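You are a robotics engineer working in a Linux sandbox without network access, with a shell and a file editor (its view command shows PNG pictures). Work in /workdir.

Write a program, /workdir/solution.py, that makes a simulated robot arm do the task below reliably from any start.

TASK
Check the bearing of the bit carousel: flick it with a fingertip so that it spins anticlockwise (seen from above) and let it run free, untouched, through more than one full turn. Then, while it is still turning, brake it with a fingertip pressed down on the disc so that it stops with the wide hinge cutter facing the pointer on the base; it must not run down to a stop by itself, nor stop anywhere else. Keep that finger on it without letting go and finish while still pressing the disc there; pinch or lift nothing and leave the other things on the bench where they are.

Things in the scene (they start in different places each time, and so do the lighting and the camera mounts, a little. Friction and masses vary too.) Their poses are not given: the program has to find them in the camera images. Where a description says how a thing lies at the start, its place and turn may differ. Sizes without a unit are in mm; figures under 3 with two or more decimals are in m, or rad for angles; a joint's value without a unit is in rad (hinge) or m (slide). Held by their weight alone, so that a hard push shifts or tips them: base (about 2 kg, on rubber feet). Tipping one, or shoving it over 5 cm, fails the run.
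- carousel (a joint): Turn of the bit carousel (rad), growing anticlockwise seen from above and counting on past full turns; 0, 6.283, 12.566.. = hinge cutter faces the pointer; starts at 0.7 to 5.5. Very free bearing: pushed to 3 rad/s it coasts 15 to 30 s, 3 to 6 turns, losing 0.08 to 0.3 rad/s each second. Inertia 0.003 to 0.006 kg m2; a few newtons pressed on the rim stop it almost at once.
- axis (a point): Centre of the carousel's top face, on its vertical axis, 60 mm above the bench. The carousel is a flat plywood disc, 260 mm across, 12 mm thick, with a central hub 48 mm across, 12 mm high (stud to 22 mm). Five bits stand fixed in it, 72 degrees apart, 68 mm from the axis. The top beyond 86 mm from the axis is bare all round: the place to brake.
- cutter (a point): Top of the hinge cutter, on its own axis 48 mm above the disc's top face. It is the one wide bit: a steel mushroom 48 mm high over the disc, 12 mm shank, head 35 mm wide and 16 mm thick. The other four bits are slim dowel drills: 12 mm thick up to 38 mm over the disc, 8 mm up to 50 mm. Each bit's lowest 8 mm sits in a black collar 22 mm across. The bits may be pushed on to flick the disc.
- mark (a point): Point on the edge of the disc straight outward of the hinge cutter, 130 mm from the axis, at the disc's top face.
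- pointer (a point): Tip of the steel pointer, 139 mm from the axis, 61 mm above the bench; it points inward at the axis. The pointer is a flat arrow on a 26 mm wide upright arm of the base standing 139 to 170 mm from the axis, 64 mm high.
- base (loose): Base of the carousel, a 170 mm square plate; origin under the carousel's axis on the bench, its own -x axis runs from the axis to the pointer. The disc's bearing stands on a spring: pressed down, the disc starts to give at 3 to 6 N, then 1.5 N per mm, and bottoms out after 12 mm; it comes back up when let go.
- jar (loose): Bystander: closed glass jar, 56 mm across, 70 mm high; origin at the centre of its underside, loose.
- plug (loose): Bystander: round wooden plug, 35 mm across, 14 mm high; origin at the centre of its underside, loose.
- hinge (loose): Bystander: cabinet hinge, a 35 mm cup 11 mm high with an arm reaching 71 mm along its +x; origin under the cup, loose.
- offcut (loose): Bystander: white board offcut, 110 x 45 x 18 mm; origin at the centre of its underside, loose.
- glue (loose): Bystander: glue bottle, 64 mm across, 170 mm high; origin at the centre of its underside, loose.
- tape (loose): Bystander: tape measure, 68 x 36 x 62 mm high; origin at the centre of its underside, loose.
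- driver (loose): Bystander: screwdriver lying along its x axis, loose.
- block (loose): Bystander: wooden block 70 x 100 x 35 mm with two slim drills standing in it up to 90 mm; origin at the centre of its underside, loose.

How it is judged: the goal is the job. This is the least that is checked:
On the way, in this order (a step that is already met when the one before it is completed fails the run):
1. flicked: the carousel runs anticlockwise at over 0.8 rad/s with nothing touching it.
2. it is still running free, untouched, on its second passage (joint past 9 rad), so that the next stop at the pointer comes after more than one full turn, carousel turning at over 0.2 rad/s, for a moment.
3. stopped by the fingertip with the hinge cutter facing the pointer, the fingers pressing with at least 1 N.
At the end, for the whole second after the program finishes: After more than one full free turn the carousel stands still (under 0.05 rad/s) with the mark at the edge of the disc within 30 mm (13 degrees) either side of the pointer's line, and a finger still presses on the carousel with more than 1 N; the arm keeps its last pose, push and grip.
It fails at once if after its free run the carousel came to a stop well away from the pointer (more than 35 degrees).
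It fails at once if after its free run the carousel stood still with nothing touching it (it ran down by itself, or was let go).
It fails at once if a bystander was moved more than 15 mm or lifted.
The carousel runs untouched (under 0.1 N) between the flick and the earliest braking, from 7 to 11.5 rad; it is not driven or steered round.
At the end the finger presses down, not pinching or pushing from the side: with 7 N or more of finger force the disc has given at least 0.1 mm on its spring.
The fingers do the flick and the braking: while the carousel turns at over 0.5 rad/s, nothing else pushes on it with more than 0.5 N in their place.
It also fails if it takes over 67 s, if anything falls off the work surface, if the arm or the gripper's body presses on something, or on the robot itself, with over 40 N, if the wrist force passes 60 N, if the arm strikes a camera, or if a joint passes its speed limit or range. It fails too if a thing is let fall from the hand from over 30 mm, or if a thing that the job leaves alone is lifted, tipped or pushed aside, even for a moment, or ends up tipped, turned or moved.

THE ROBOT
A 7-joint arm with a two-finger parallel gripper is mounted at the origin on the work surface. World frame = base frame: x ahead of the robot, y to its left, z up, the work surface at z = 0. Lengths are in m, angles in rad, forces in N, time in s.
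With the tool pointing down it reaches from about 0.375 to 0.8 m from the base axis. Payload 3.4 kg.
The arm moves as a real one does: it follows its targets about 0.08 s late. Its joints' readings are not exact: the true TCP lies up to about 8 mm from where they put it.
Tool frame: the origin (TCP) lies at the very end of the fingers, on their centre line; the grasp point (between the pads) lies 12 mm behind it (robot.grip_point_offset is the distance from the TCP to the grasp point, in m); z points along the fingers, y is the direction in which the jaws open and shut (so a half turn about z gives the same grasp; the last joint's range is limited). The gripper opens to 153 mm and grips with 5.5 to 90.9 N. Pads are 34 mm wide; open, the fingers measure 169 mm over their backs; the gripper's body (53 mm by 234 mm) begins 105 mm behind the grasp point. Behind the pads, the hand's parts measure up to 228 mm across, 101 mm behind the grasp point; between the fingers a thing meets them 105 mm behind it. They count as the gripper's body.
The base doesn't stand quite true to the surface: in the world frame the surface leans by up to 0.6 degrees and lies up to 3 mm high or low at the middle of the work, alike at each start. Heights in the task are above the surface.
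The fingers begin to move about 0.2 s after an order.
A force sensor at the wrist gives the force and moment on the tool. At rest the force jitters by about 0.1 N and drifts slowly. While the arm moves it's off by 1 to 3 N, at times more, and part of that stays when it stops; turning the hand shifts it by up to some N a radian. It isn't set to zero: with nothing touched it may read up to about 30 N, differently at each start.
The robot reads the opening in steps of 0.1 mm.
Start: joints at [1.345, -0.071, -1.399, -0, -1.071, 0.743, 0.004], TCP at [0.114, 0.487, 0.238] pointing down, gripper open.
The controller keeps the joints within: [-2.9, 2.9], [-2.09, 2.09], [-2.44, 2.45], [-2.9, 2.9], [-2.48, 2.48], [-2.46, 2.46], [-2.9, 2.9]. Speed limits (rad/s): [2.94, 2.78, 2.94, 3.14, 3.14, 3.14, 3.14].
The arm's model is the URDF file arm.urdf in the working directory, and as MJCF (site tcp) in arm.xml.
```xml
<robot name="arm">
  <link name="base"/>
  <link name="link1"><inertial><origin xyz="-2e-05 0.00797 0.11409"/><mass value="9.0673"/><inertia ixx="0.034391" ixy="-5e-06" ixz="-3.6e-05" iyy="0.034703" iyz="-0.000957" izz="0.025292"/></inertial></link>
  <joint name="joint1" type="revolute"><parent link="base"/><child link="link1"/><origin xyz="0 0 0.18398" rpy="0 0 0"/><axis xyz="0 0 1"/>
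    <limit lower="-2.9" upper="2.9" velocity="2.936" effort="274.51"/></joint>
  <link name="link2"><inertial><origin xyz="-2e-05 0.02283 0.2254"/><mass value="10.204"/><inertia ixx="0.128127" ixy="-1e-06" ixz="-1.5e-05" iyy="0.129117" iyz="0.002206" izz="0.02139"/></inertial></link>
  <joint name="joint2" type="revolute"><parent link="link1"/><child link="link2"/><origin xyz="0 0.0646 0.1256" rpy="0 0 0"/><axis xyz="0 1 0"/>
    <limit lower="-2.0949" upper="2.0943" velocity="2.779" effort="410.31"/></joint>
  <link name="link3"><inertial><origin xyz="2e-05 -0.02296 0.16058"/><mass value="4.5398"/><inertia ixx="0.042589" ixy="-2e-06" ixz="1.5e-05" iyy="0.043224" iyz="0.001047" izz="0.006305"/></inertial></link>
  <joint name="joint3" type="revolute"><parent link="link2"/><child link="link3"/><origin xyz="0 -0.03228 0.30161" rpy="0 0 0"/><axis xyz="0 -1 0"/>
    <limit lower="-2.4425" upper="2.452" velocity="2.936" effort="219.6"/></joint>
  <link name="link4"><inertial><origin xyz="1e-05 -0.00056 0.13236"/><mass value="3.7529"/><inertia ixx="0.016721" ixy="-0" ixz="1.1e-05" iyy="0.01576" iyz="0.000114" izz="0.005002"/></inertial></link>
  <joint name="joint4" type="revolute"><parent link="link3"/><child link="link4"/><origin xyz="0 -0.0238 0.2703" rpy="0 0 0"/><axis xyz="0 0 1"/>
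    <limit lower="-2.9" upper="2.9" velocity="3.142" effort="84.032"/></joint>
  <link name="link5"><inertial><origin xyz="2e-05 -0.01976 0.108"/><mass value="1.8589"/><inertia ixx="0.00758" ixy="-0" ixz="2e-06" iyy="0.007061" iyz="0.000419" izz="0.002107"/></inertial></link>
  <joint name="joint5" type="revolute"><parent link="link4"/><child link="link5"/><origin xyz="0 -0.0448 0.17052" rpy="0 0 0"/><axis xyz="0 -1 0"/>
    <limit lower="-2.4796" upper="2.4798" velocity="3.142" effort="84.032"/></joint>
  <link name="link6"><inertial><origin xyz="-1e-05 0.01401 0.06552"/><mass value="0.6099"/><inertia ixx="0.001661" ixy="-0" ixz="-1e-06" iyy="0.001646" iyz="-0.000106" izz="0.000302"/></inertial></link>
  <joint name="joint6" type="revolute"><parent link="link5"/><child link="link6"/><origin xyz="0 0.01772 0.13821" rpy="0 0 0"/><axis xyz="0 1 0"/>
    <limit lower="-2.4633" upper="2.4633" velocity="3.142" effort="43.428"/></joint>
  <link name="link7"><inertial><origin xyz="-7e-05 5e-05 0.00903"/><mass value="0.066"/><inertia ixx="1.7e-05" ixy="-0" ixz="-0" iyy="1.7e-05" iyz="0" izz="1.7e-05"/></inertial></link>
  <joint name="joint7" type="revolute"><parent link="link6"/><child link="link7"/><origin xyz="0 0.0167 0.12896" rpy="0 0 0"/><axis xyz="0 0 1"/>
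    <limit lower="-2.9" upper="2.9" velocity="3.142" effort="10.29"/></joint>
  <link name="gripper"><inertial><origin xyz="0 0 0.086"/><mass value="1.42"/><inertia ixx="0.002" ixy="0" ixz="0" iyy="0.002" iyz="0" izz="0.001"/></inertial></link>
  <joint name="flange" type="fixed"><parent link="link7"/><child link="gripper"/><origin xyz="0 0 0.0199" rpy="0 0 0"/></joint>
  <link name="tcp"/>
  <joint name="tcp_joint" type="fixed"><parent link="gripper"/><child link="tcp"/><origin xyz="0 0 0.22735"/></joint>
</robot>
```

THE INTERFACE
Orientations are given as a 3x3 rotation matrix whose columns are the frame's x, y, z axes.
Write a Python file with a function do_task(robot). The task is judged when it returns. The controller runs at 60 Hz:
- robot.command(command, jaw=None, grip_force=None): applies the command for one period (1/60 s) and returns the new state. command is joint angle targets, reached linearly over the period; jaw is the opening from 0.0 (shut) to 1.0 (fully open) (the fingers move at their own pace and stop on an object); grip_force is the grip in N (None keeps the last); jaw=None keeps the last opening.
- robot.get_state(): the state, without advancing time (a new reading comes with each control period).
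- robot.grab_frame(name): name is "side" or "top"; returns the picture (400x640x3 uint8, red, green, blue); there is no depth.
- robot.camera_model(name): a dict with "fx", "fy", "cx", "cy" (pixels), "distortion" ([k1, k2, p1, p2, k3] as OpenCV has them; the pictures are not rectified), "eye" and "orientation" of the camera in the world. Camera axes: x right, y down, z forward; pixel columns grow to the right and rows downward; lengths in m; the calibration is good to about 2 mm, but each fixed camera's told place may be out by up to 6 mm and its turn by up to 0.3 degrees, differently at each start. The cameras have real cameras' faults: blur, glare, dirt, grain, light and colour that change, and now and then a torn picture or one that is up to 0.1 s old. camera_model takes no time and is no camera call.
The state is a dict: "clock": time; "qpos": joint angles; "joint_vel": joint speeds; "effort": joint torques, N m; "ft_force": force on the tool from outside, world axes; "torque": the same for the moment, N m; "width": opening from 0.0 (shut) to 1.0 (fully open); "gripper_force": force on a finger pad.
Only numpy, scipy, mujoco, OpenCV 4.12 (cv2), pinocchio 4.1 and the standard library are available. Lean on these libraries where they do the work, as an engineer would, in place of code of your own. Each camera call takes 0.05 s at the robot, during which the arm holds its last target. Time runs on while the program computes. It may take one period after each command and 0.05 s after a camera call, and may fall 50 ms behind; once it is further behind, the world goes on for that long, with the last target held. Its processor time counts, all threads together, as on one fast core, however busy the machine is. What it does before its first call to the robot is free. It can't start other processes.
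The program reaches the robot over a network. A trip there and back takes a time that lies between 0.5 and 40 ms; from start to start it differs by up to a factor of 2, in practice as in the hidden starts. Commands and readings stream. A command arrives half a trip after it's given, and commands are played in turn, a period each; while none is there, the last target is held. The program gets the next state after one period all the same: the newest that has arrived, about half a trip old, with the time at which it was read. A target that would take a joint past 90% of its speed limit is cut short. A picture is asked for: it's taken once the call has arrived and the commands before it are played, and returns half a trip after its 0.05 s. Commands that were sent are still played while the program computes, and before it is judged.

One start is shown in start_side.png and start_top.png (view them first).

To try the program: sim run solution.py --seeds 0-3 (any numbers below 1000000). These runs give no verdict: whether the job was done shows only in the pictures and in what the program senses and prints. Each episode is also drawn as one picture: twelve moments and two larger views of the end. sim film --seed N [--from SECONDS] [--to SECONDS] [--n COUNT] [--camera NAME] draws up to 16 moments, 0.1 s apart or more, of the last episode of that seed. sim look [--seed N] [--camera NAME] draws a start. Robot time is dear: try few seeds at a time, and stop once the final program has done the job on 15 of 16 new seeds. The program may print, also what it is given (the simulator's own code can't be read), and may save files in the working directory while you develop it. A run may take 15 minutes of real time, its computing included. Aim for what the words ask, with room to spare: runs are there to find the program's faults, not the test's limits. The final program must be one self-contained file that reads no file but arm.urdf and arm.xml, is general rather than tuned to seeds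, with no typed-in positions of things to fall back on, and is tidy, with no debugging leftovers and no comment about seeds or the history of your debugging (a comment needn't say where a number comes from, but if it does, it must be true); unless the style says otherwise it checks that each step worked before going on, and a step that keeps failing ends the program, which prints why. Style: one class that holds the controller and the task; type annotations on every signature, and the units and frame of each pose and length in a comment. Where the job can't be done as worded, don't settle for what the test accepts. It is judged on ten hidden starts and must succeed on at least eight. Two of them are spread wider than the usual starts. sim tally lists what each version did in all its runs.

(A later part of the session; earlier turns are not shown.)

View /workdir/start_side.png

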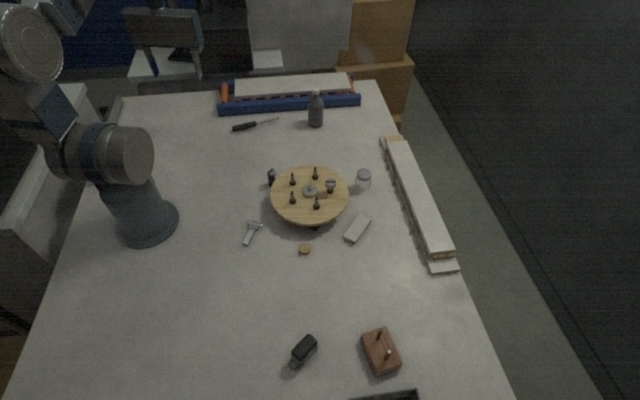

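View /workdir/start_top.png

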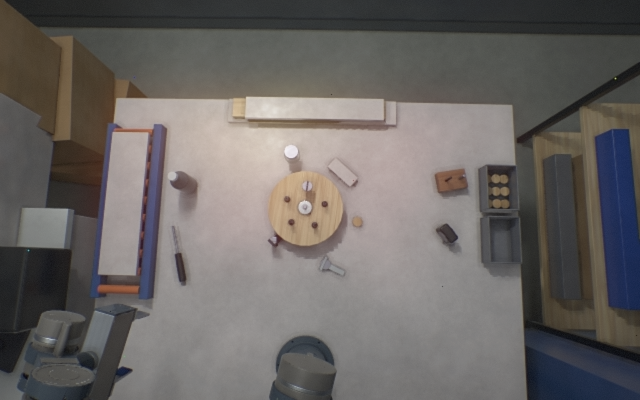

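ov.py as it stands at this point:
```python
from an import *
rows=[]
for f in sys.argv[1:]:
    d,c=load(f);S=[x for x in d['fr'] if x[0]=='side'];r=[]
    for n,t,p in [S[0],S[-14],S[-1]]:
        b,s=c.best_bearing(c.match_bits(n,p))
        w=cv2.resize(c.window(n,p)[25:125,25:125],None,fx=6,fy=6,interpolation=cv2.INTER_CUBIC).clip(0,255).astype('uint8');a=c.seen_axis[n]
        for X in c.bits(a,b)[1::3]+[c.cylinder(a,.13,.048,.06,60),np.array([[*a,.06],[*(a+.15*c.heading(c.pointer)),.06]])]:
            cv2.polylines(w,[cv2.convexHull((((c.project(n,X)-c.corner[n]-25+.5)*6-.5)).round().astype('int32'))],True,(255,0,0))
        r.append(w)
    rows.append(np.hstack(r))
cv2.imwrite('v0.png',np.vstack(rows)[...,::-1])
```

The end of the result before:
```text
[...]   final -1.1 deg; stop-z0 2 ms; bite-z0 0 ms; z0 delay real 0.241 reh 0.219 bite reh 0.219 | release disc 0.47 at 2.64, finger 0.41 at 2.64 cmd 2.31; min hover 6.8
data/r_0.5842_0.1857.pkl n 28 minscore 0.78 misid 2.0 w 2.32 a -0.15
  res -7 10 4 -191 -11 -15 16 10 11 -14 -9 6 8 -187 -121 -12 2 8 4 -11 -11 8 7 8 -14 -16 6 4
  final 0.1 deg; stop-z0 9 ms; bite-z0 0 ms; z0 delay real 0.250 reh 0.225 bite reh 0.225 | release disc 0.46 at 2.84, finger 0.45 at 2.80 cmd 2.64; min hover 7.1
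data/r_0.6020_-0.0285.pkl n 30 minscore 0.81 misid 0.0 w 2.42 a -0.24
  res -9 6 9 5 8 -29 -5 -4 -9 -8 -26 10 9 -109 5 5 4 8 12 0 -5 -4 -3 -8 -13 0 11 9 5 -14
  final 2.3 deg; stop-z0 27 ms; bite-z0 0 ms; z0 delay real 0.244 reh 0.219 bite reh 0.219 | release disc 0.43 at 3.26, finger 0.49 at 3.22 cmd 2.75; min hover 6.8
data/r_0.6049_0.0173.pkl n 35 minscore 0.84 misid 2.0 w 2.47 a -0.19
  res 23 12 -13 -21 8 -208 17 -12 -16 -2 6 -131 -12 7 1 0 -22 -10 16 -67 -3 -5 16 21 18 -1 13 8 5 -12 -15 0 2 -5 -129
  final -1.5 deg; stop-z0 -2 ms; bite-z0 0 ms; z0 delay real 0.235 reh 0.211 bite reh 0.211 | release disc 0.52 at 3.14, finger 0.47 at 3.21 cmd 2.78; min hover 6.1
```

```bash
cd /workdir; cp solution.py weak.py; cat >> weak.py <<'E'
_f=CarouselCheck.flick; _n=[0]
def _w(self,speed):
    _n[0]+=1; _f(self, 0.9 if _n[0]==1 else speed)
CarouselCheck.flick=_w
E
sim run weak.py --seeds 9; ls pics; cat solution.py; awk 'length>120' solution.py
```

```bash
cd /workdir; sim film --seed 8 --from 12.2 --to 16.6 --n 16 --camera side; python3 - <<'E'
s=open('ov.py').read().replace("c.bits(a,b)[1::3]","c.bits(a,b)[0][:10:2]").replace("[S[0],S[-14],S[-1]]","[S[-1]]").replace("np.vstack(rows)","np.vstack([np.hstack(rows[i:i+len(rows)//2]) for i in (0,len(rows)//2)])")
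open('ov.py','w').write(s)
E
python3 ov.py data/r_*
```

View /workdir/v0.png

```text
seed 9: ran (23.53 s, 1.03 s of it while the program computed)
  peaks (forces smoothed over 0.04 s; joint_speed as a share of its limit): {'wrist_N': 8.79, 'joint_speed': 0.3}
  printed:
    Stopped: the disc is running down short of the pointer
seed 9 drawn, picture: /workdir/pics/film_19_9.png
1 run
film_10_0.png
film_10_1.png
film_14_2.png
film_14_3.png
film_14_4.png
film_14_6.png
film_18_3.png
film_18_5.png
film_18_7.png
film_18_8.png
film_19_9.png
look_1.png
look_2.png
"""Flick the bit carousel, let it coast, and brake it with the cutter at the pointer.

The shut fingertips press on the bare rim of the disc, sweep a short arc and lift off.
The cameras then follow the bits, a coasting law is fitted to their bearings, and the
press is repeated so that it lands as the hinge cutter comes round to the pointer.

Units are m, rad, s and N. Points are in the world frame (the robot's base frame, z up)
unless noted. A bearing is an angle about the carousel's axis, anticlockwise from world +x.
The turn is the cutter's bearing less the pointer's, counted on past full turns.
"""
from __future__ import annotations

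from typing import Any, Callable

import cv2
import mujoco
import numpy as np
from scipy.optimize import least_squares
from scipy.spatial.transform import Rotation

TAU = 2 * np.pi
Sighting = tuple[float, np.ndarray]  # a picture's clock time (s) and its match for every bearing


class CarouselCheck:
    """Perception, arm control and the task."""

    PERIOD = 1 / 60  # s, one control period
    CAMERAS = ("top", "side")
    PICTURE_AGE = 0.05  # s, from taking a picture to the state read just after the call

    # Carousel, m: radii from its axis, heights above the bench.
    DISC_RADIUS = 0.130
    DISC_TOP = 0.060
    DISC_BOTTOM = 0.048
    BIT_CIRCLE = 0.068
    # Cylinders, m: (radius, bottom, top), heights above the disc's top face.
    HUB = (0.024, 0.0, 0.012)
    COLLAR = (0.011, 0.0, 0.008)
    SHANK = (0.006, 0.008, 0.038)
    DRILL_TIP = (0.004, 0.038, 0.050)
    CUTTER_HEAD = (0.0175, 0.032, 0.048)
    # Boxes of the pointer, m: (inner radius, outer radius, half width, bottom, top).
    POINTER_FOOT = (0.085, 0.170, 0.013, 0.003, 0.014)
    POINTER_POST = (0.158, 0.170, 0.013, 0.003, 0.060)
    POINTER_ARROW = (0.143, 0.168, 0.013, 0.058, 0.064)
    # Like boxes round the shut hand, with a margin, m: from the TCP, along the tool's y axis.
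    FINGERS = (-0.022, 0.022, 0.025, 0.0, 0.12)
    HAND = (-0.127, 0.127, 0.037, 0.105, 0.22)

    WINDOW = 150  # px, side of the square cut from a picture around the carousel
    BEARINGS = np.arange(180) * TAU / 180  # rad, the bearings tried in a match
    MIN_MATCH = 0.45  # least correlation at which a match is believed

    FINGER_RADIUS = 0.116  # m from the axis, on the bare rim
    TRAVEL_HEIGHT = 0.24  # m, world z of the TCP, above the bits and the bystanders
    CLEARANCE = 0.025  # m above the disc's top face, for moves along the rim
    HOVER = 0.006  # m above the disc's top face, where a press starts
    PRESS_DEPTH = 0.004  # m that a press sinks the TCP below first contact
    PRESS_TIME = 0.16  # s, duration of a press
    FIRM_FORCE = 3.0  # N, the force that counts as pressing
    MAX_FORCE = 25.0  # N, more than any press here should need

    MAX_DRAG = 0.3  # rad/s^2, the most that the bearing slows the disc
    ARRIVAL_SPEED = 1.0  # rad/s left at the pointer even with that drag
    MAX_SPEED = 3.4  # rad/s, the fastest sweep of the finger about the axis
    STOP_LAG = 0.033  # s by which the disc's stop trails the rehearsed touchdown
    FLICK_ARC = 0.45  # rad, about how far the finger turns the disc
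    TOLERANCE = np.radians(13)  # rad, allowed either side of the pointer

    def __init__(self, robot: Any) -> None:
        cv2.setNumThreads(0)
        self.model = mujoco.MjModel.from_xml_path("arm.xml")
        self.data = mujoco.MjData(self.model)
        self.robot = robot
        self.cameras = {name: robot.camera_model(name) for name in self.CAMERAS}
        self.state = robot.get_state()
        self.target = np.array(self.state["qpos"])  # rad, last joint targets
        self.posture = self.target.copy()  # rad, posture that the redundancy keeps to
        self.corner: dict[str, np.ndarray] = {}  # px, top left of each camera's window
        self.seen_axis: dict[str, np.ndarray] = {}  # m, world xy of the axis in each camera
        self.face: dict[str, np.ndarray] = {}  # window masks of the disc's top face
        self.templates: dict[str, np.ndarray] = {}  # look of the bits, a row per bearing
        self.axis = np.zeros(2)  # m, world xy of the carousel's axis
        self.pointer = 0.0  # rad, bearing of the pointer
        self.spot = 0.0  # rad, bearing at which the finger presses
        self.yaw = 0.0  # rad, world heading of the tool's y axis
        self.surface = self.DISC_TOP  # m, world z of the TCP target at first contact
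        self.free_force = 0.0  # N, world z reading of the wrist with nothing touched

    # ------------------------------------------------------------------ camera geometry

    def project(self, name: str, points: np.ndarray) -> np.ndarray:
        """Pixels (column, row) of world points (m, N x 3)."""
        cam = self.cameras[name]
        local = (np.asarray(points, float) - cam["eye"]) @ np.asarray(cam["orientation"])
        matrix = np.array([[cam["fx"], 0, cam["cx"]], [0, cam["fy"], cam["cy"]], [0, 0, 1]])
        zero = np.zeros(3)
        return cv2.projectPoints(local, zero, zero, matrix, np.asarray(cam["distortion"]))[0][:, 0]

    @staticmethod
    def heading(angle: float) -> np.ndarray:
        """World xy unit vector at an angle (rad) from +x."""
        return np.array([np.cos(angle), np.sin(angle)])

    @staticmethod
    def wrap(angle: Any) -> Any:
        """Angles (rad) brought into -pi..pi."""
        return (angle + np.pi) % TAU - np.pi

    @staticmethod
    def cylinder(centre: np.ndarray, radius: float, low: float, high: float, count: int = 12) -> np.ndarray:
        """World points (m) on the rims of an upright cylinder at world xy `centre`."""
        angles = np.arange(count) * TAU / count
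        rim = centre + radius * np.c_[np.cos(angles), np.sin(angles)]
        return np.vstack([np.c_[rim, np.full(count, z)] for z in (low, high)])

    def box(self, origin: np.ndarray, angle: float, size: tuple[float, ...]) -> np.ndarray:
        """World corners (m) of a box lying along the line from world xy `origin` at `angle` (rad)."""
        inner, outer, half, low, high = size
        out, across = self.heading(angle), self.heading(angle + np.pi / 2)
        return np.array([[*(origin + r * out + w * across), z]
                         for r in (inner, outer) for w in (-half, half) for z in (low, high)])

    def bits(self, axis: np.ndarray, bearing: float) -> tuple[list[np.ndarray], list[np.ndarray]]:
        """The slim and the wide parts on the disc as convex solids (m, world), the cutter at `bearing`."""
        def solid(centre: np.ndarray, size: tuple[float, ...]) -> np.ndarray:
            return self.cylinder(centre, *size) + [0, 0, self.DISC_TOP]

        cutter, *drills = (axis + self.BIT_CIRCLE * self.heading(bearing + k * TAU / 5) for k in range(5))
        slim = [solid(centre, size) for centre in (cutter, *drills) for size in (self.COLLAR, self.SHANK)]
        slim += [solid(centre, self.DRILL_TIP) for centre in drills]
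        return slim, [solid(axis, self.HUB), solid(cutter, self.CUTTER_HEAD)]

    def silhouette(self, name: str, solids: list[np.ndarray]) -> np.ndarray:
        """Share (0..1) of each pixel of a camera's window that convex solids (m, world) cover."""
        scale, shift = 4, 4
        canvas = np.zeros((self.WINDOW * scale,) * 2, np.uint8)
        pixels = (self.project(name, np.vstack(solids)) - self.corner[name] + 0.5) * scale - 0.5
        pixels = np.round(pixels * 2 ** shift).astype(np.int32)
        for outline in np.split(pixels, np.cumsum([len(solid) for solid in solids])[:-1]):
            cv2.fillConvexPoly(canvas, cv2.convexHull(outline), 255, cv2.LINE_8, shift)
        return cv2.resize(canvas, (self.WINDOW,) * 2, interpolation=cv2.INTER_AREA).astype(np.float32) / 255

    def window(self, name: str, picture: np.ndarray) -> np.ndarray:
        """The part of a picture around the carousel."""
        centre = self.corner[name] + (self.WINDOW - 1) / 2
        return cv2.getRectSubPix(picture, (self.WINDOW,) * 2, tuple(map(float, centre))).astype(np.float32)

    # ------------------------------------------------------------------ perception

    @staticmethod
    def woodness(picture: np.ndarray) -> np.ndarray:
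        """How much yellower each pixel is than the bench, which fills most of the picture."""
        bench = np.median(picture[::3, ::3].reshape(-1, 3), axis=0)
        return ((picture / np.maximum(bench, 1)) @ np.array([0.7, 0.3, -1.0])).astype(np.float32)

    @staticmethod
    def peak_offset(before: float, peak: float, after: float) -> float:
        """Where the parabola through three scores peaks, in steps from the middle one."""
        return 0.5 * (after - before) / max(2 * peak - before - after, 1e-9)

    def search_disc(self, picture: np.ndarray) -> np.ndarray:
        """Rough world xy (m) of the axis, from a top picture laid flat over the arm's reach."""
        step = 0.005  # m per cell
        xs, ys = np.arange(0.15, 1.0, step), np.arange(-0.6, 0.6, step)  # m, world
        grid = np.stack(np.meshgrid(xs, ys, [self.DISC_TOP], indexing="ij"), -1).reshape(-1, 3)
        pixels = self.project("top", grid).reshape(len(xs), len(ys), 2).astype(np.float32)
        flat = cv2.remap(picture, pixels, None, cv2.INTER_LINEAR, borderMode=cv2.BORDER_REPLICATE)
        half = int(1.25 * self.DISC_RADIUS / step)
        disc = np.hypot(*np.mgrid[-half:half + 1, -half:half + 1]) * step < self.DISC_RADIUS
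        scores = cv2.matchTemplate(self.woodness(flat), disc.astype(np.float32), cv2.TM_CCOEFF_NORMED)
        _, best, _, (column, row) = cv2.minMaxLoc(scores)
        if best < self.MIN_MATCH:
            raise RuntimeError("no disc in the top picture")
        return np.array([xs[row + half], ys[column + half]])

    def fit_axis(self, name: str, picture: np.ndarray, axis: np.ndarray, bearing: float | None) -> np.ndarray:
        """World xy (m) of the axis in one camera, from a guess; the bits help if `bearing` is known."""
        margin = 20  # px searched either way
        look = self.silhouette(name, [self.cylinder(axis, self.DISC_RADIUS, self.DISC_BOTTOM, self.DISC_TOP, 60)])
        if bearing is not None:
            look *= 1 - self.silhouette(name, self.bits(axis, bearing)[1])
        look = cv2.GaussianBlur(look, (0, 0), 1.0)[margin:-margin, margin:-margin]
        wood = self.woodness(self.window(name, picture))
        wood = np.clip(wood, 0, np.percentile(wood[margin:-margin, margin:-margin][look > 0.9], 30))
        scores = cv2.matchTemplate(wood, look, cv2.TM_CCOEFF_NORMED)
        _, best, _, (u, v) = cv2.minMaxLoc(scores[1:-1, 1:-1])
        if best < self.MIN_MATCH:
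            raise RuntimeError(f"the disc doesn't fit the {name} picture")
        shift = np.array([u + self.peak_offset(*scores[v + 1, u:u + 3]),
                          v + self.peak_offset(*scores[v:v + 3, u + 1])]) + 1 - margin
        nudge = 0.01  # m
        pixels = self.project(name, np.r_[axis, self.DISC_TOP] + nudge * np.eye(3, k=-1))
        return axis + nudge * np.linalg.solve((pixels[1:] - pixels[0]).T, shift)

    def draw_templates(self, name: str, hidden: np.ndarray | bool = False) -> None:
        """Draw how the bits cover the disc's face in one camera, for every bearing of the cutter.

        `hidden` masks the pixels of the window that something else is in front of.
        """
        axis = self.seen_axis[name]
        inside = self.cylinder(axis, 0.93 * self.DISC_RADIUS, self.DISC_TOP, self.DISC_TOP, 60)
        self.face[name] = (self.silhouette(name, [inside]) > 0.5) & np.logical_not(hidden)
        dark_rows, steel_rows = [], []
        for bearing in self.BEARINGS:
            slim, wide = (self.silhouette(name, solids) for solids in self.bits(axis, bearing))
            dark_rows.append(cv2.GaussianBlur(slim * (1 - wide), (0, 0), 0.8)[self.face[name]])
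            steel_rows.append(cv2.GaussianBlur(wide, (0, 0), 1.5)[self.face[name]])
        self.templates[name] = self.features(np.array(dark_rows), np.array(steel_rows))

    @staticmethod
    def features(dark: np.ndarray, steel: np.ndarray) -> np.ndarray:
        """Two cues over the disc's face, joined so that a dot product is their mean correlation."""
        cues = [cue - cue.mean(axis=-1, keepdims=True) for cue in (dark, steel)]
        return np.hstack([cue / np.sqrt(2 * np.sum(cue ** 2, axis=-1, keepdims=True) + 1e-9) for cue in cues])

    def dips(self, name: str, image: np.ndarray, size: int) -> np.ndarray:
        """How far (0..1) each pixel of the disc's face lies below the wood within `size` (px) around it."""
        bare = cv2.morphologyEx(image, cv2.MORPH_CLOSE, cv2.getStructuringElement(cv2.MORPH_ELLIPSE, (size, size)))
        image, bare = image[self.face[name]], bare[self.face[name]]
        return np.clip((bare - image) / np.maximum(bare, max(0.6 * np.median(bare), 1e-3)), 0, 1)

    def match_bits(self, name: str, picture: np.ndarray) -> np.ndarray:
        """Correlation of a picture with the bits, for every bearing of the cutter.

        The dark collars and drills are sharp and fix the angle; the cutter's grey head tells the five apart.
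        """
        window = self.window(name, picture)
        dark = self.dips(name, window[..., :2].mean(axis=2), 11) ** 2
        steel = self.dips(name, cv2.GaussianBlur(self.woodness(window), (0, 0), 0.7), 19)
        return self.templates[name] @ self.features(dark, steel)

    def best_bearing(self, scores: np.ndarray) -> tuple[float, float]:
        """The bearing (rad) at which scores peak, and the score there."""
        best = int(np.argmax(scores))
        offset = self.peak_offset(*np.take(scores, [best - 1, best, best + 1], mode="wrap"))
        return float((best + offset) * TAU / len(scores)), float(scores[best])

    def match_pointer(self, name: str, picture: np.ndarray) -> np.ndarray:
        """For every bearing, how much darker (log ratio) a pointer there is than the bench beside it."""
        axis = self.seen_axis[name]
        light = np.log(self.window(name, picture).mean(axis=2) + 10)
        disc = self.silhouette(name, [self.cylinder(axis, self.DISC_RADIUS + 0.003, self.DISC_BOTTOM, self.DISC_TOP, 60)])
        scores = np.zeros(len(self.BEARINGS))
        for i, bearing in enumerate(self.BEARINGS):
            body = self.silhouette(name, [self.box(axis, bearing, b) for b in (self.POINTER_FOOT, self.POINTER_POST)])
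            arrow = self.silhouette(name, [self.box(axis, bearing, self.POINTER_ARROW)])
            dark = body * (1 - arrow) * (1 - disc)
< truncated lines 269-337 >
...ed = np.column_stack([np.cross(across, down), across, down])
        joints, jacobian = seed.copy(), np.zeros((6, 7))
        for i in range(settle + 50):
            position, orientation = self.tcp(joints)
            error = np.r_[point - position, Rotation.from_matrix(wanted @ orientation.T).as_rotvec()]
            if i >= settle and np.linalg.norm(error) < 1e-5:
                if np.any(np.abs(joints) > self.model.jnt_range[:, 1] - 0.05):
                    break
                return joints
            mujoco.mj_comPos(self.model, self.data)
            mujoco.mj_jacSite(self.model, self.data, jacobian[:3], jacobian[3:], self.model.site("tcp").id)
            pull = 0.2 * (self.posture - joints) * [0, 1, 1, 1, 1, 1, 0] * (i < settle)
            step = pull + jacobian.T @ np.linalg.solve(jacobian @ jacobian.T + 1e-5 * np.eye(6), error - jacobian @ pull)
            joints += step / max(1.0, np.abs(step).max() / 0.2)
        raise RuntimeError(f"the arm can't reach {np.round(point, 3)}")

    def rim_point(self, bearing: float, height: float, outward: float = 0.0) -> np.ndarray:
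        """World point (m) at a bearing, `height` (m) above the disc and `outward` (m) of the finger's circle."""
        return np.r_[self.axis + (self.FINGER_RADIUS + outward) * self.heading(bearing), self.surface + height]

    @staticmethod
    def ease(share: float) -> float:
        """A smooth step from 0 to 1 as `share` goes from 0 to 1."""
        return 0.5 - 0.5 * np.cos(np.pi * np.clip(share, 0, 1))

    def send(self, joints: np.ndarray) -> None:
        """Command joint angles (rad) for one period, with the fingers shut."""
        self.target = joints
        self.state = self.robot.command(joints, jaw=0.0)

    def force(self) -> float:
        """Upward force (N) on the fingers."""
        return float(self.state["ft_force"][2]) - self.free_force

    def hold(self, duration: float) -> float:
        """Stand still for `duration` (s); returns the mean upward force (N) of its second half."""
        forces = []
        for _ in range(round(duration / self.PERIOD)):
            self.send(self.target)
            forces.append(self.force())
        return float(np.mean(forces[len(forces) // 2:]))

    def tare(self) -> None:
        """Let the arm settle and take the wrist's reading as zero."""
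        self.free_force += self.hold(0.4)

    def follow(self, path: Callable[[float], np.ndarray], duration: float) -> np.ndarray:
        """Lead the TCP along path(s) -> world point (m); returns rows of clock (s) and its world z (m)."""
        record = []
        for tick in range(1, int(np.ceil(duration / self.PERIOD)) + 1):
            self.send(self.solve(path(tick * self.PERIOD), self.target))
            record.append((self.state["clock"], self.tcp(self.state["qpos"])[0][2]))
            if self.force() > self.MAX_FORCE:
                raise RuntimeError(f"the fingers met {self.force():.0f} N")
        return np.array(record)

    def move(self, point: np.ndarray, duration: float) -> None:
        """Move the TCP straight to a world point (m) in `duration` (s)."""
        start = self.tcp(self.target)[0]
        self.follow(lambda t: start + (point - start) * self.ease(t / duration), duration)

    # ------------------------------------------------------------------ the task

    def choose_spot(self) -> float:
        """A bearing (rad) to press at: in easy reach, off the pointer, not hiding the bits.

        The wide hand lies along the radius there, so bearings along world x also keep it
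        from sticking out toward the tall things at the ends of the bench.
        """
        toward_camera = np.asarray(self.cameras["side"]["eye"])[:2] - self.axis
        toward_camera /= np.linalg.norm(toward_camera)

        def cost(spot: float) -> float:
            arc = spot + np.linspace(0, 2 * self.FLICK_ARC, 5)
            reach = np.array([np.linalg.norm(self.rim_point(b, 0)[:2]) for b in arc])
            off_pointer = np.abs(self.wrap(arc - self.pointer)).min()
            return (40 * max(0, reach.max() - 0.78, 0.43 - reach.min())
                    + 10 * max(0, 0.6 - off_pointer)
                    + 4 * max(0, self.heading(spot) @ toward_camera)
                    + np.sin(spot + self.FLICK_ARC / 2) ** 2)

        return float(min(self.BEARINGS, key=cost))

    def approach(self) -> None:
        """Shut the fingers and bring them over the rim, their thin way along the radius."""
        self.spot = self.choose_spot()
        above = np.r_[self.rim_point(self.spot, 0)[:2], self.TRAVEL_HEIGHT]
        start, seed = self.target.copy(), self.target.copy()
        swing = np.arctan2(above[1], above[0]) - start[0]
        seed[0] += swing
        across = self.tcp(seed)[1][:, 1]
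        natural = np.arctan2(across[1], across[0])
        self.yaw = natural + self.wrap(2 * (self.spot + self.FLICK_ARC / 3 - natural)) / 2
        goal = self.solve(above, seed, settle=30)
        ticks = round((1.0 + np.abs(goal - start).max()) / self.PERIOD)
        for tick in range(1, ticks + 1):
            self.send(start + (goal - start) * self.ease(tick / ticks))
        self.tare()
        self.move(self.rim_point(self.spot, self.CLEARANCE), 1.2)
        if self.state["width"] > 0.03:
            raise RuntimeError("the fingers didn't shut")

    def feel_surface(self) -> None:
        """Sink onto the rim until it is felt, then rise to the height at which the force falls away."""
        self.tare()
        speed = 0.012  # m/s
        height = self.CLEARANCE
        while self.force() < self.FIRM_FORCE or self.hold(0.3) < self.FIRM_FORCE:
            height -= speed * self.PERIOD
            if height < -self.CLEARANCE:
                raise RuntimeError("the finger didn't find the disc")
            self.send(self.solve(self.rim_point(self.spot, height), self.target))
        if height > 0.017:
            raise RuntimeError("the finger met something above the disc")
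        pressed = self.hold(0.2)
        for lift in np.arange(1, 20) * 0.0003:  # m
            self.send(self.solve(self.rim_point(self.spot, height + lift), self.target))
            if self.hold(0.2) < pressed / 2:
                break
        else:
            raise RuntimeError("the force didn't drop as the finger rose")
        self.surface += height + lift
        self.move(self.rim_point(self.spot, self.HOVER), 0.3)

    def press(self, start: float) -> float:
        """Press from the hover at clock `start` (s) and stay down; returns the clock (s) of touchdown."""
        while self.state["clock"] < start - self.PERIOD:
            self.send(self.target)
        delay = max(start - self.state["clock"], 0.0)
        stroke = self.HOVER + self.PRESS_DEPTH
        clocks, heights = self.follow(
            lambda t: self.rim_point(self.spot, self.HOVER - stroke * self.ease((t - delay) / self.PRESS_TIME)),
            delay + self.PRESS_TIME + 0.3).T
        if self.hold(0.1) < self.FIRM_FORCE or heights[-1] > self.surface:
            raise RuntimeError("the press didn't bear on the disc")
        down = int(np.argmax(heights <= self.surface))
        return float(np.interp(self.surface, heights[[down, down - 1]], clocks[[down, down - 1]]))

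    def rehearse(self) -> float:
        """Press the standing disc; returns the time (s) from ordering a press to its touchdown."""
        self.tare()
        self.sight()  # as before the real stop, no commands are left waiting
        start = self.state["clock"] + 0.15
        return self.press(start) - start

    def flick(self, speed: float) -> None:
        """Sweep the pressed finger along the rim up to `speed` (rad/s), lift off, and return to the hover."""
        run_up, lift_time, run_out, way_back = 0.22, 0.22, 0.25, 0.7  # s
        times = np.linspace(0, run_up + lift_time + run_out, 400)
        rate = speed * (self.ease(times / run_up) - self.ease((times - run_up - 0.7 * lift_time) / run_out))
        arcs = np.cumsum(rate) * times[1]

        def point(arc: float, height: float) -> np.ndarray:
            """World point (m) `arc` (rad) past the spot; it flares out so the pads' corners clear the cutter."""
            return self.rim_point(self.spot + arc, height, 0.025 * max(0.0, arc - self.FLICK_ARC))

        rise, drop = self.CLEARANCE + self.PRESS_DEPTH, self.CLEARANCE - self.HOVER
        self.follow(lambda t: point(np.interp(t, times, arcs),
                                    rise * self.ease((t - run_up) / lift_time) - self.PRESS_DEPTH), times[-1])
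        self.follow(lambda t: point(arcs[-1] * (1 - self.ease(t / (0.85 * way_back))),
                                    self.CLEARANCE - drop * self.ease((t / way_back - 0.4) / 0.6)), way_back)

    def sight(self) -> Sighting:
        """Take a side picture of the turning disc."""
        picture = self.robot.grab_frame("side")
        self.state = self.robot.get_state()
        return self.state["clock"] - self.PICTURE_AGE, self.match_bits("side", picture)

    def acquire(self, sightings: list[Sighting], release: tuple[float, float]) -> np.poly1d:
        """The steady spin, turn (rad) against clock (s), that best explains the first sightings.

        `release` is the rough clock (s) and turn (rad) of the lift-off, which settles the whole turns.
        """
        middle = np.mean([clock for clock, _ in sightings])
        speeds = np.arange(-0.5, 4.5, 0.04)  # rad/s
        votes = sum(np.interp(self.BEARINGS + speeds[:, None] * (clock - middle), self.BEARINGS, scores, period=TAU)
                    for clock, scores in sightings)
        row, column = np.unravel_index(np.argmax(votes), votes.shape)
        expected = release[1] + speeds[row] * (middle - release[0])
        turn = expected + self.wrap(self.BEARINGS[column] - self.pointer - expected)
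        return np.poly1d([speeds[row], turn - speeds[row] * middle])

    def refit(self, sightings: list[Sighting], spin: np.poly1d) -> np.poly1d:
        """Refit `spin`, turn (rad) against clock (s), to the latest sightings as a steady slowing."""
        clocks, scores = map(np.array, zip(*sightings))
        now, expected = clocks[-1], spin(clocks)
        pitches = np.arange(-2, 3) * TAU / 5  # all the sightings vote on which bit is the cutter
        columns = np.round((expected[:, None] + self.pointer + pitches) / self.BEARINGS[1]).astype(int)
        votes = np.take_along_axis(scores, columns % len(self.BEARINGS), axis=1).sum(axis=0)
        shift = pitches[np.argmax(votes)]
        rows = [(clocks[i], self.turn_near(scores[i], expected[i] + shift)) for i in np.flatnonzero(clocks > now - 3.0)]
        rows = [row for row in rows if row[1] is not None]
        if len(rows) < 5:
            raise RuntimeError("lost sight of the bits")
        clocks, turns = np.array(rows).T
        scatter = 0.02  # rad; old and torn pictures lie well outside this

        def misfit(terms: np.ndarray) -> np.ndarray:
            usual_drag = (-2 * terms[0] - 0.6 * self.MAX_DRAG) / (0.4 * self.MAX_DRAG)
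            return np.r_[(np.polyval(terms, clocks - now) - turns) / scatter, usual_drag]

        guess = [spin.deriv(2)(now) / 2, spin.deriv()(now), spin(now) + shift]
        terms = least_squares(misfit, guess, loss="cauchy", ftol=1e-3, max_nfev=12).x
        return np.poly1d(terms)(np.poly1d([1, -now]))

    def spin_up(self, turn: float) -> tuple[list[Sighting], np.poly1d, float, float]:
        """Flick from a turn (rad) until the disc runs fast enough to come round to the pointer.

        Returns the sightings, the spin, the turn (rad) to stop at and a press's delay (s).
        """
        boost = 1.0
        for _ in range(3):
            press_delay = self.rehearse()
            release = (self.state["clock"] + 0.4, turn + self.FLICK_ARC)
            goal = TAU * np.ceil((release[1] + self.TOLERANCE) / TAU + 1)
            speed = np.sqrt(self.ARRIVAL_SPEED ** 2 + 2 * self.MAX_DRAG * (goal - release[1]))
            self.flick(min(boost * speed, self.MAX_SPEED))
            sightings = [self.sight() for _ in range(8)]
            spin = self.refit(sightings, self.acquire(sightings, release))
            now = self.state["clock"]
            enough = spin.deriv()(now) > np.sqrt(1.6 * self.MAX_DRAG * (goal - spin(now)))
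            if enough or spin(now + 0.7) > TAU:  # once past the pointer the disc must be left alone
                return sightings, spin, goal, press_delay
            print(f"The flick gave only {spin.deriv()(now):.2f} rad/s; stopping the disc to flick again.")
            stopped = self.press(now)
            self.move(self.rim_point(self.spot, self.HOVER), 0.3)
            turn = self.standing_turn(max(spin(now), spin(stopped)))
            boost *= 1.2
        raise RuntimeError("three flicks were all too weak")

    def brake(self, sightings: list[Sighting], spin: np.poly1d, goal: float, press_delay: float) -> None:
        """Watch the disc coast and press so that it stops at the turn `goal` (rad)."""
        while True:
            now = self.state["clock"]
            speed, drag = spin.deriv()(now), -spin.deriv(2)(now)
            if speed < 0.25:
                raise RuntimeError("the disc is running down short of the pointer")
            left = goal - spin(now)
            arrival = np.sqrt(max(speed ** 2 - 2 * drag * left, 0))
            wait = 2 * left / (speed + arrival) - press_delay - self.STOP_LAG
            if wait < 0.2:
                break
            sightings.append(self.sight())
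            spin = self.refit(sightings, spin)
        print(f"Braking at {arrival:.2f} rad/s; the bearing loses {drag:.2f} rad/s each second.")
        self.press(now + wait)

    def verify(self) -> None:
        """Check that the disc stands with the cutter at the pointer, under the finger."""
        first, miss, force = self.standing_turn(0.0), self.standing_turn(0.0), self.hold(0.2)
        if abs(miss - first) > 0.03 or force < self.FIRM_FORCE:
            raise RuntimeError(f"the finger isn't holding the disc still ({force:.1f} N)")
        if abs(miss) > self.TOLERANCE:
            raise RuntimeError(f"the cutter stopped {np.degrees(miss):+.0f} degrees from the pointer")
        print(f"Done: the cutter stands {np.degrees(miss):+.1f} degrees from the pointer, pressed with {force:.1f} N.")

    def run(self) -> None:
        """Do the task; raises RuntimeError with the reason if a step fails."""
        turn = self.survey()
        self.approach()
        self.feel_surface()
        self.mask_hand()
        self.brake(*self.spin_up(turn))
        self.verify()


def do_task(robot: Any) -> None:
    try:
        CarouselCheck(robot).run()
    except RuntimeError as failure:
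        print(f"Stopped: {failure}")
        disc = self.silhouette(name, [self.cylinder(axis, self.DISC_RADIUS + 0.003, self.DISC_BOTTOM, self.DISC_TOP, 60)])
            step = pull + jacobian.T @ np.linalg.solve(jacobian @ jacobian.T + 1e-5 * np.eye(6), error - jacobian @ pull)
```

```text
picture: /workdir/pics/part_0_8.png
```

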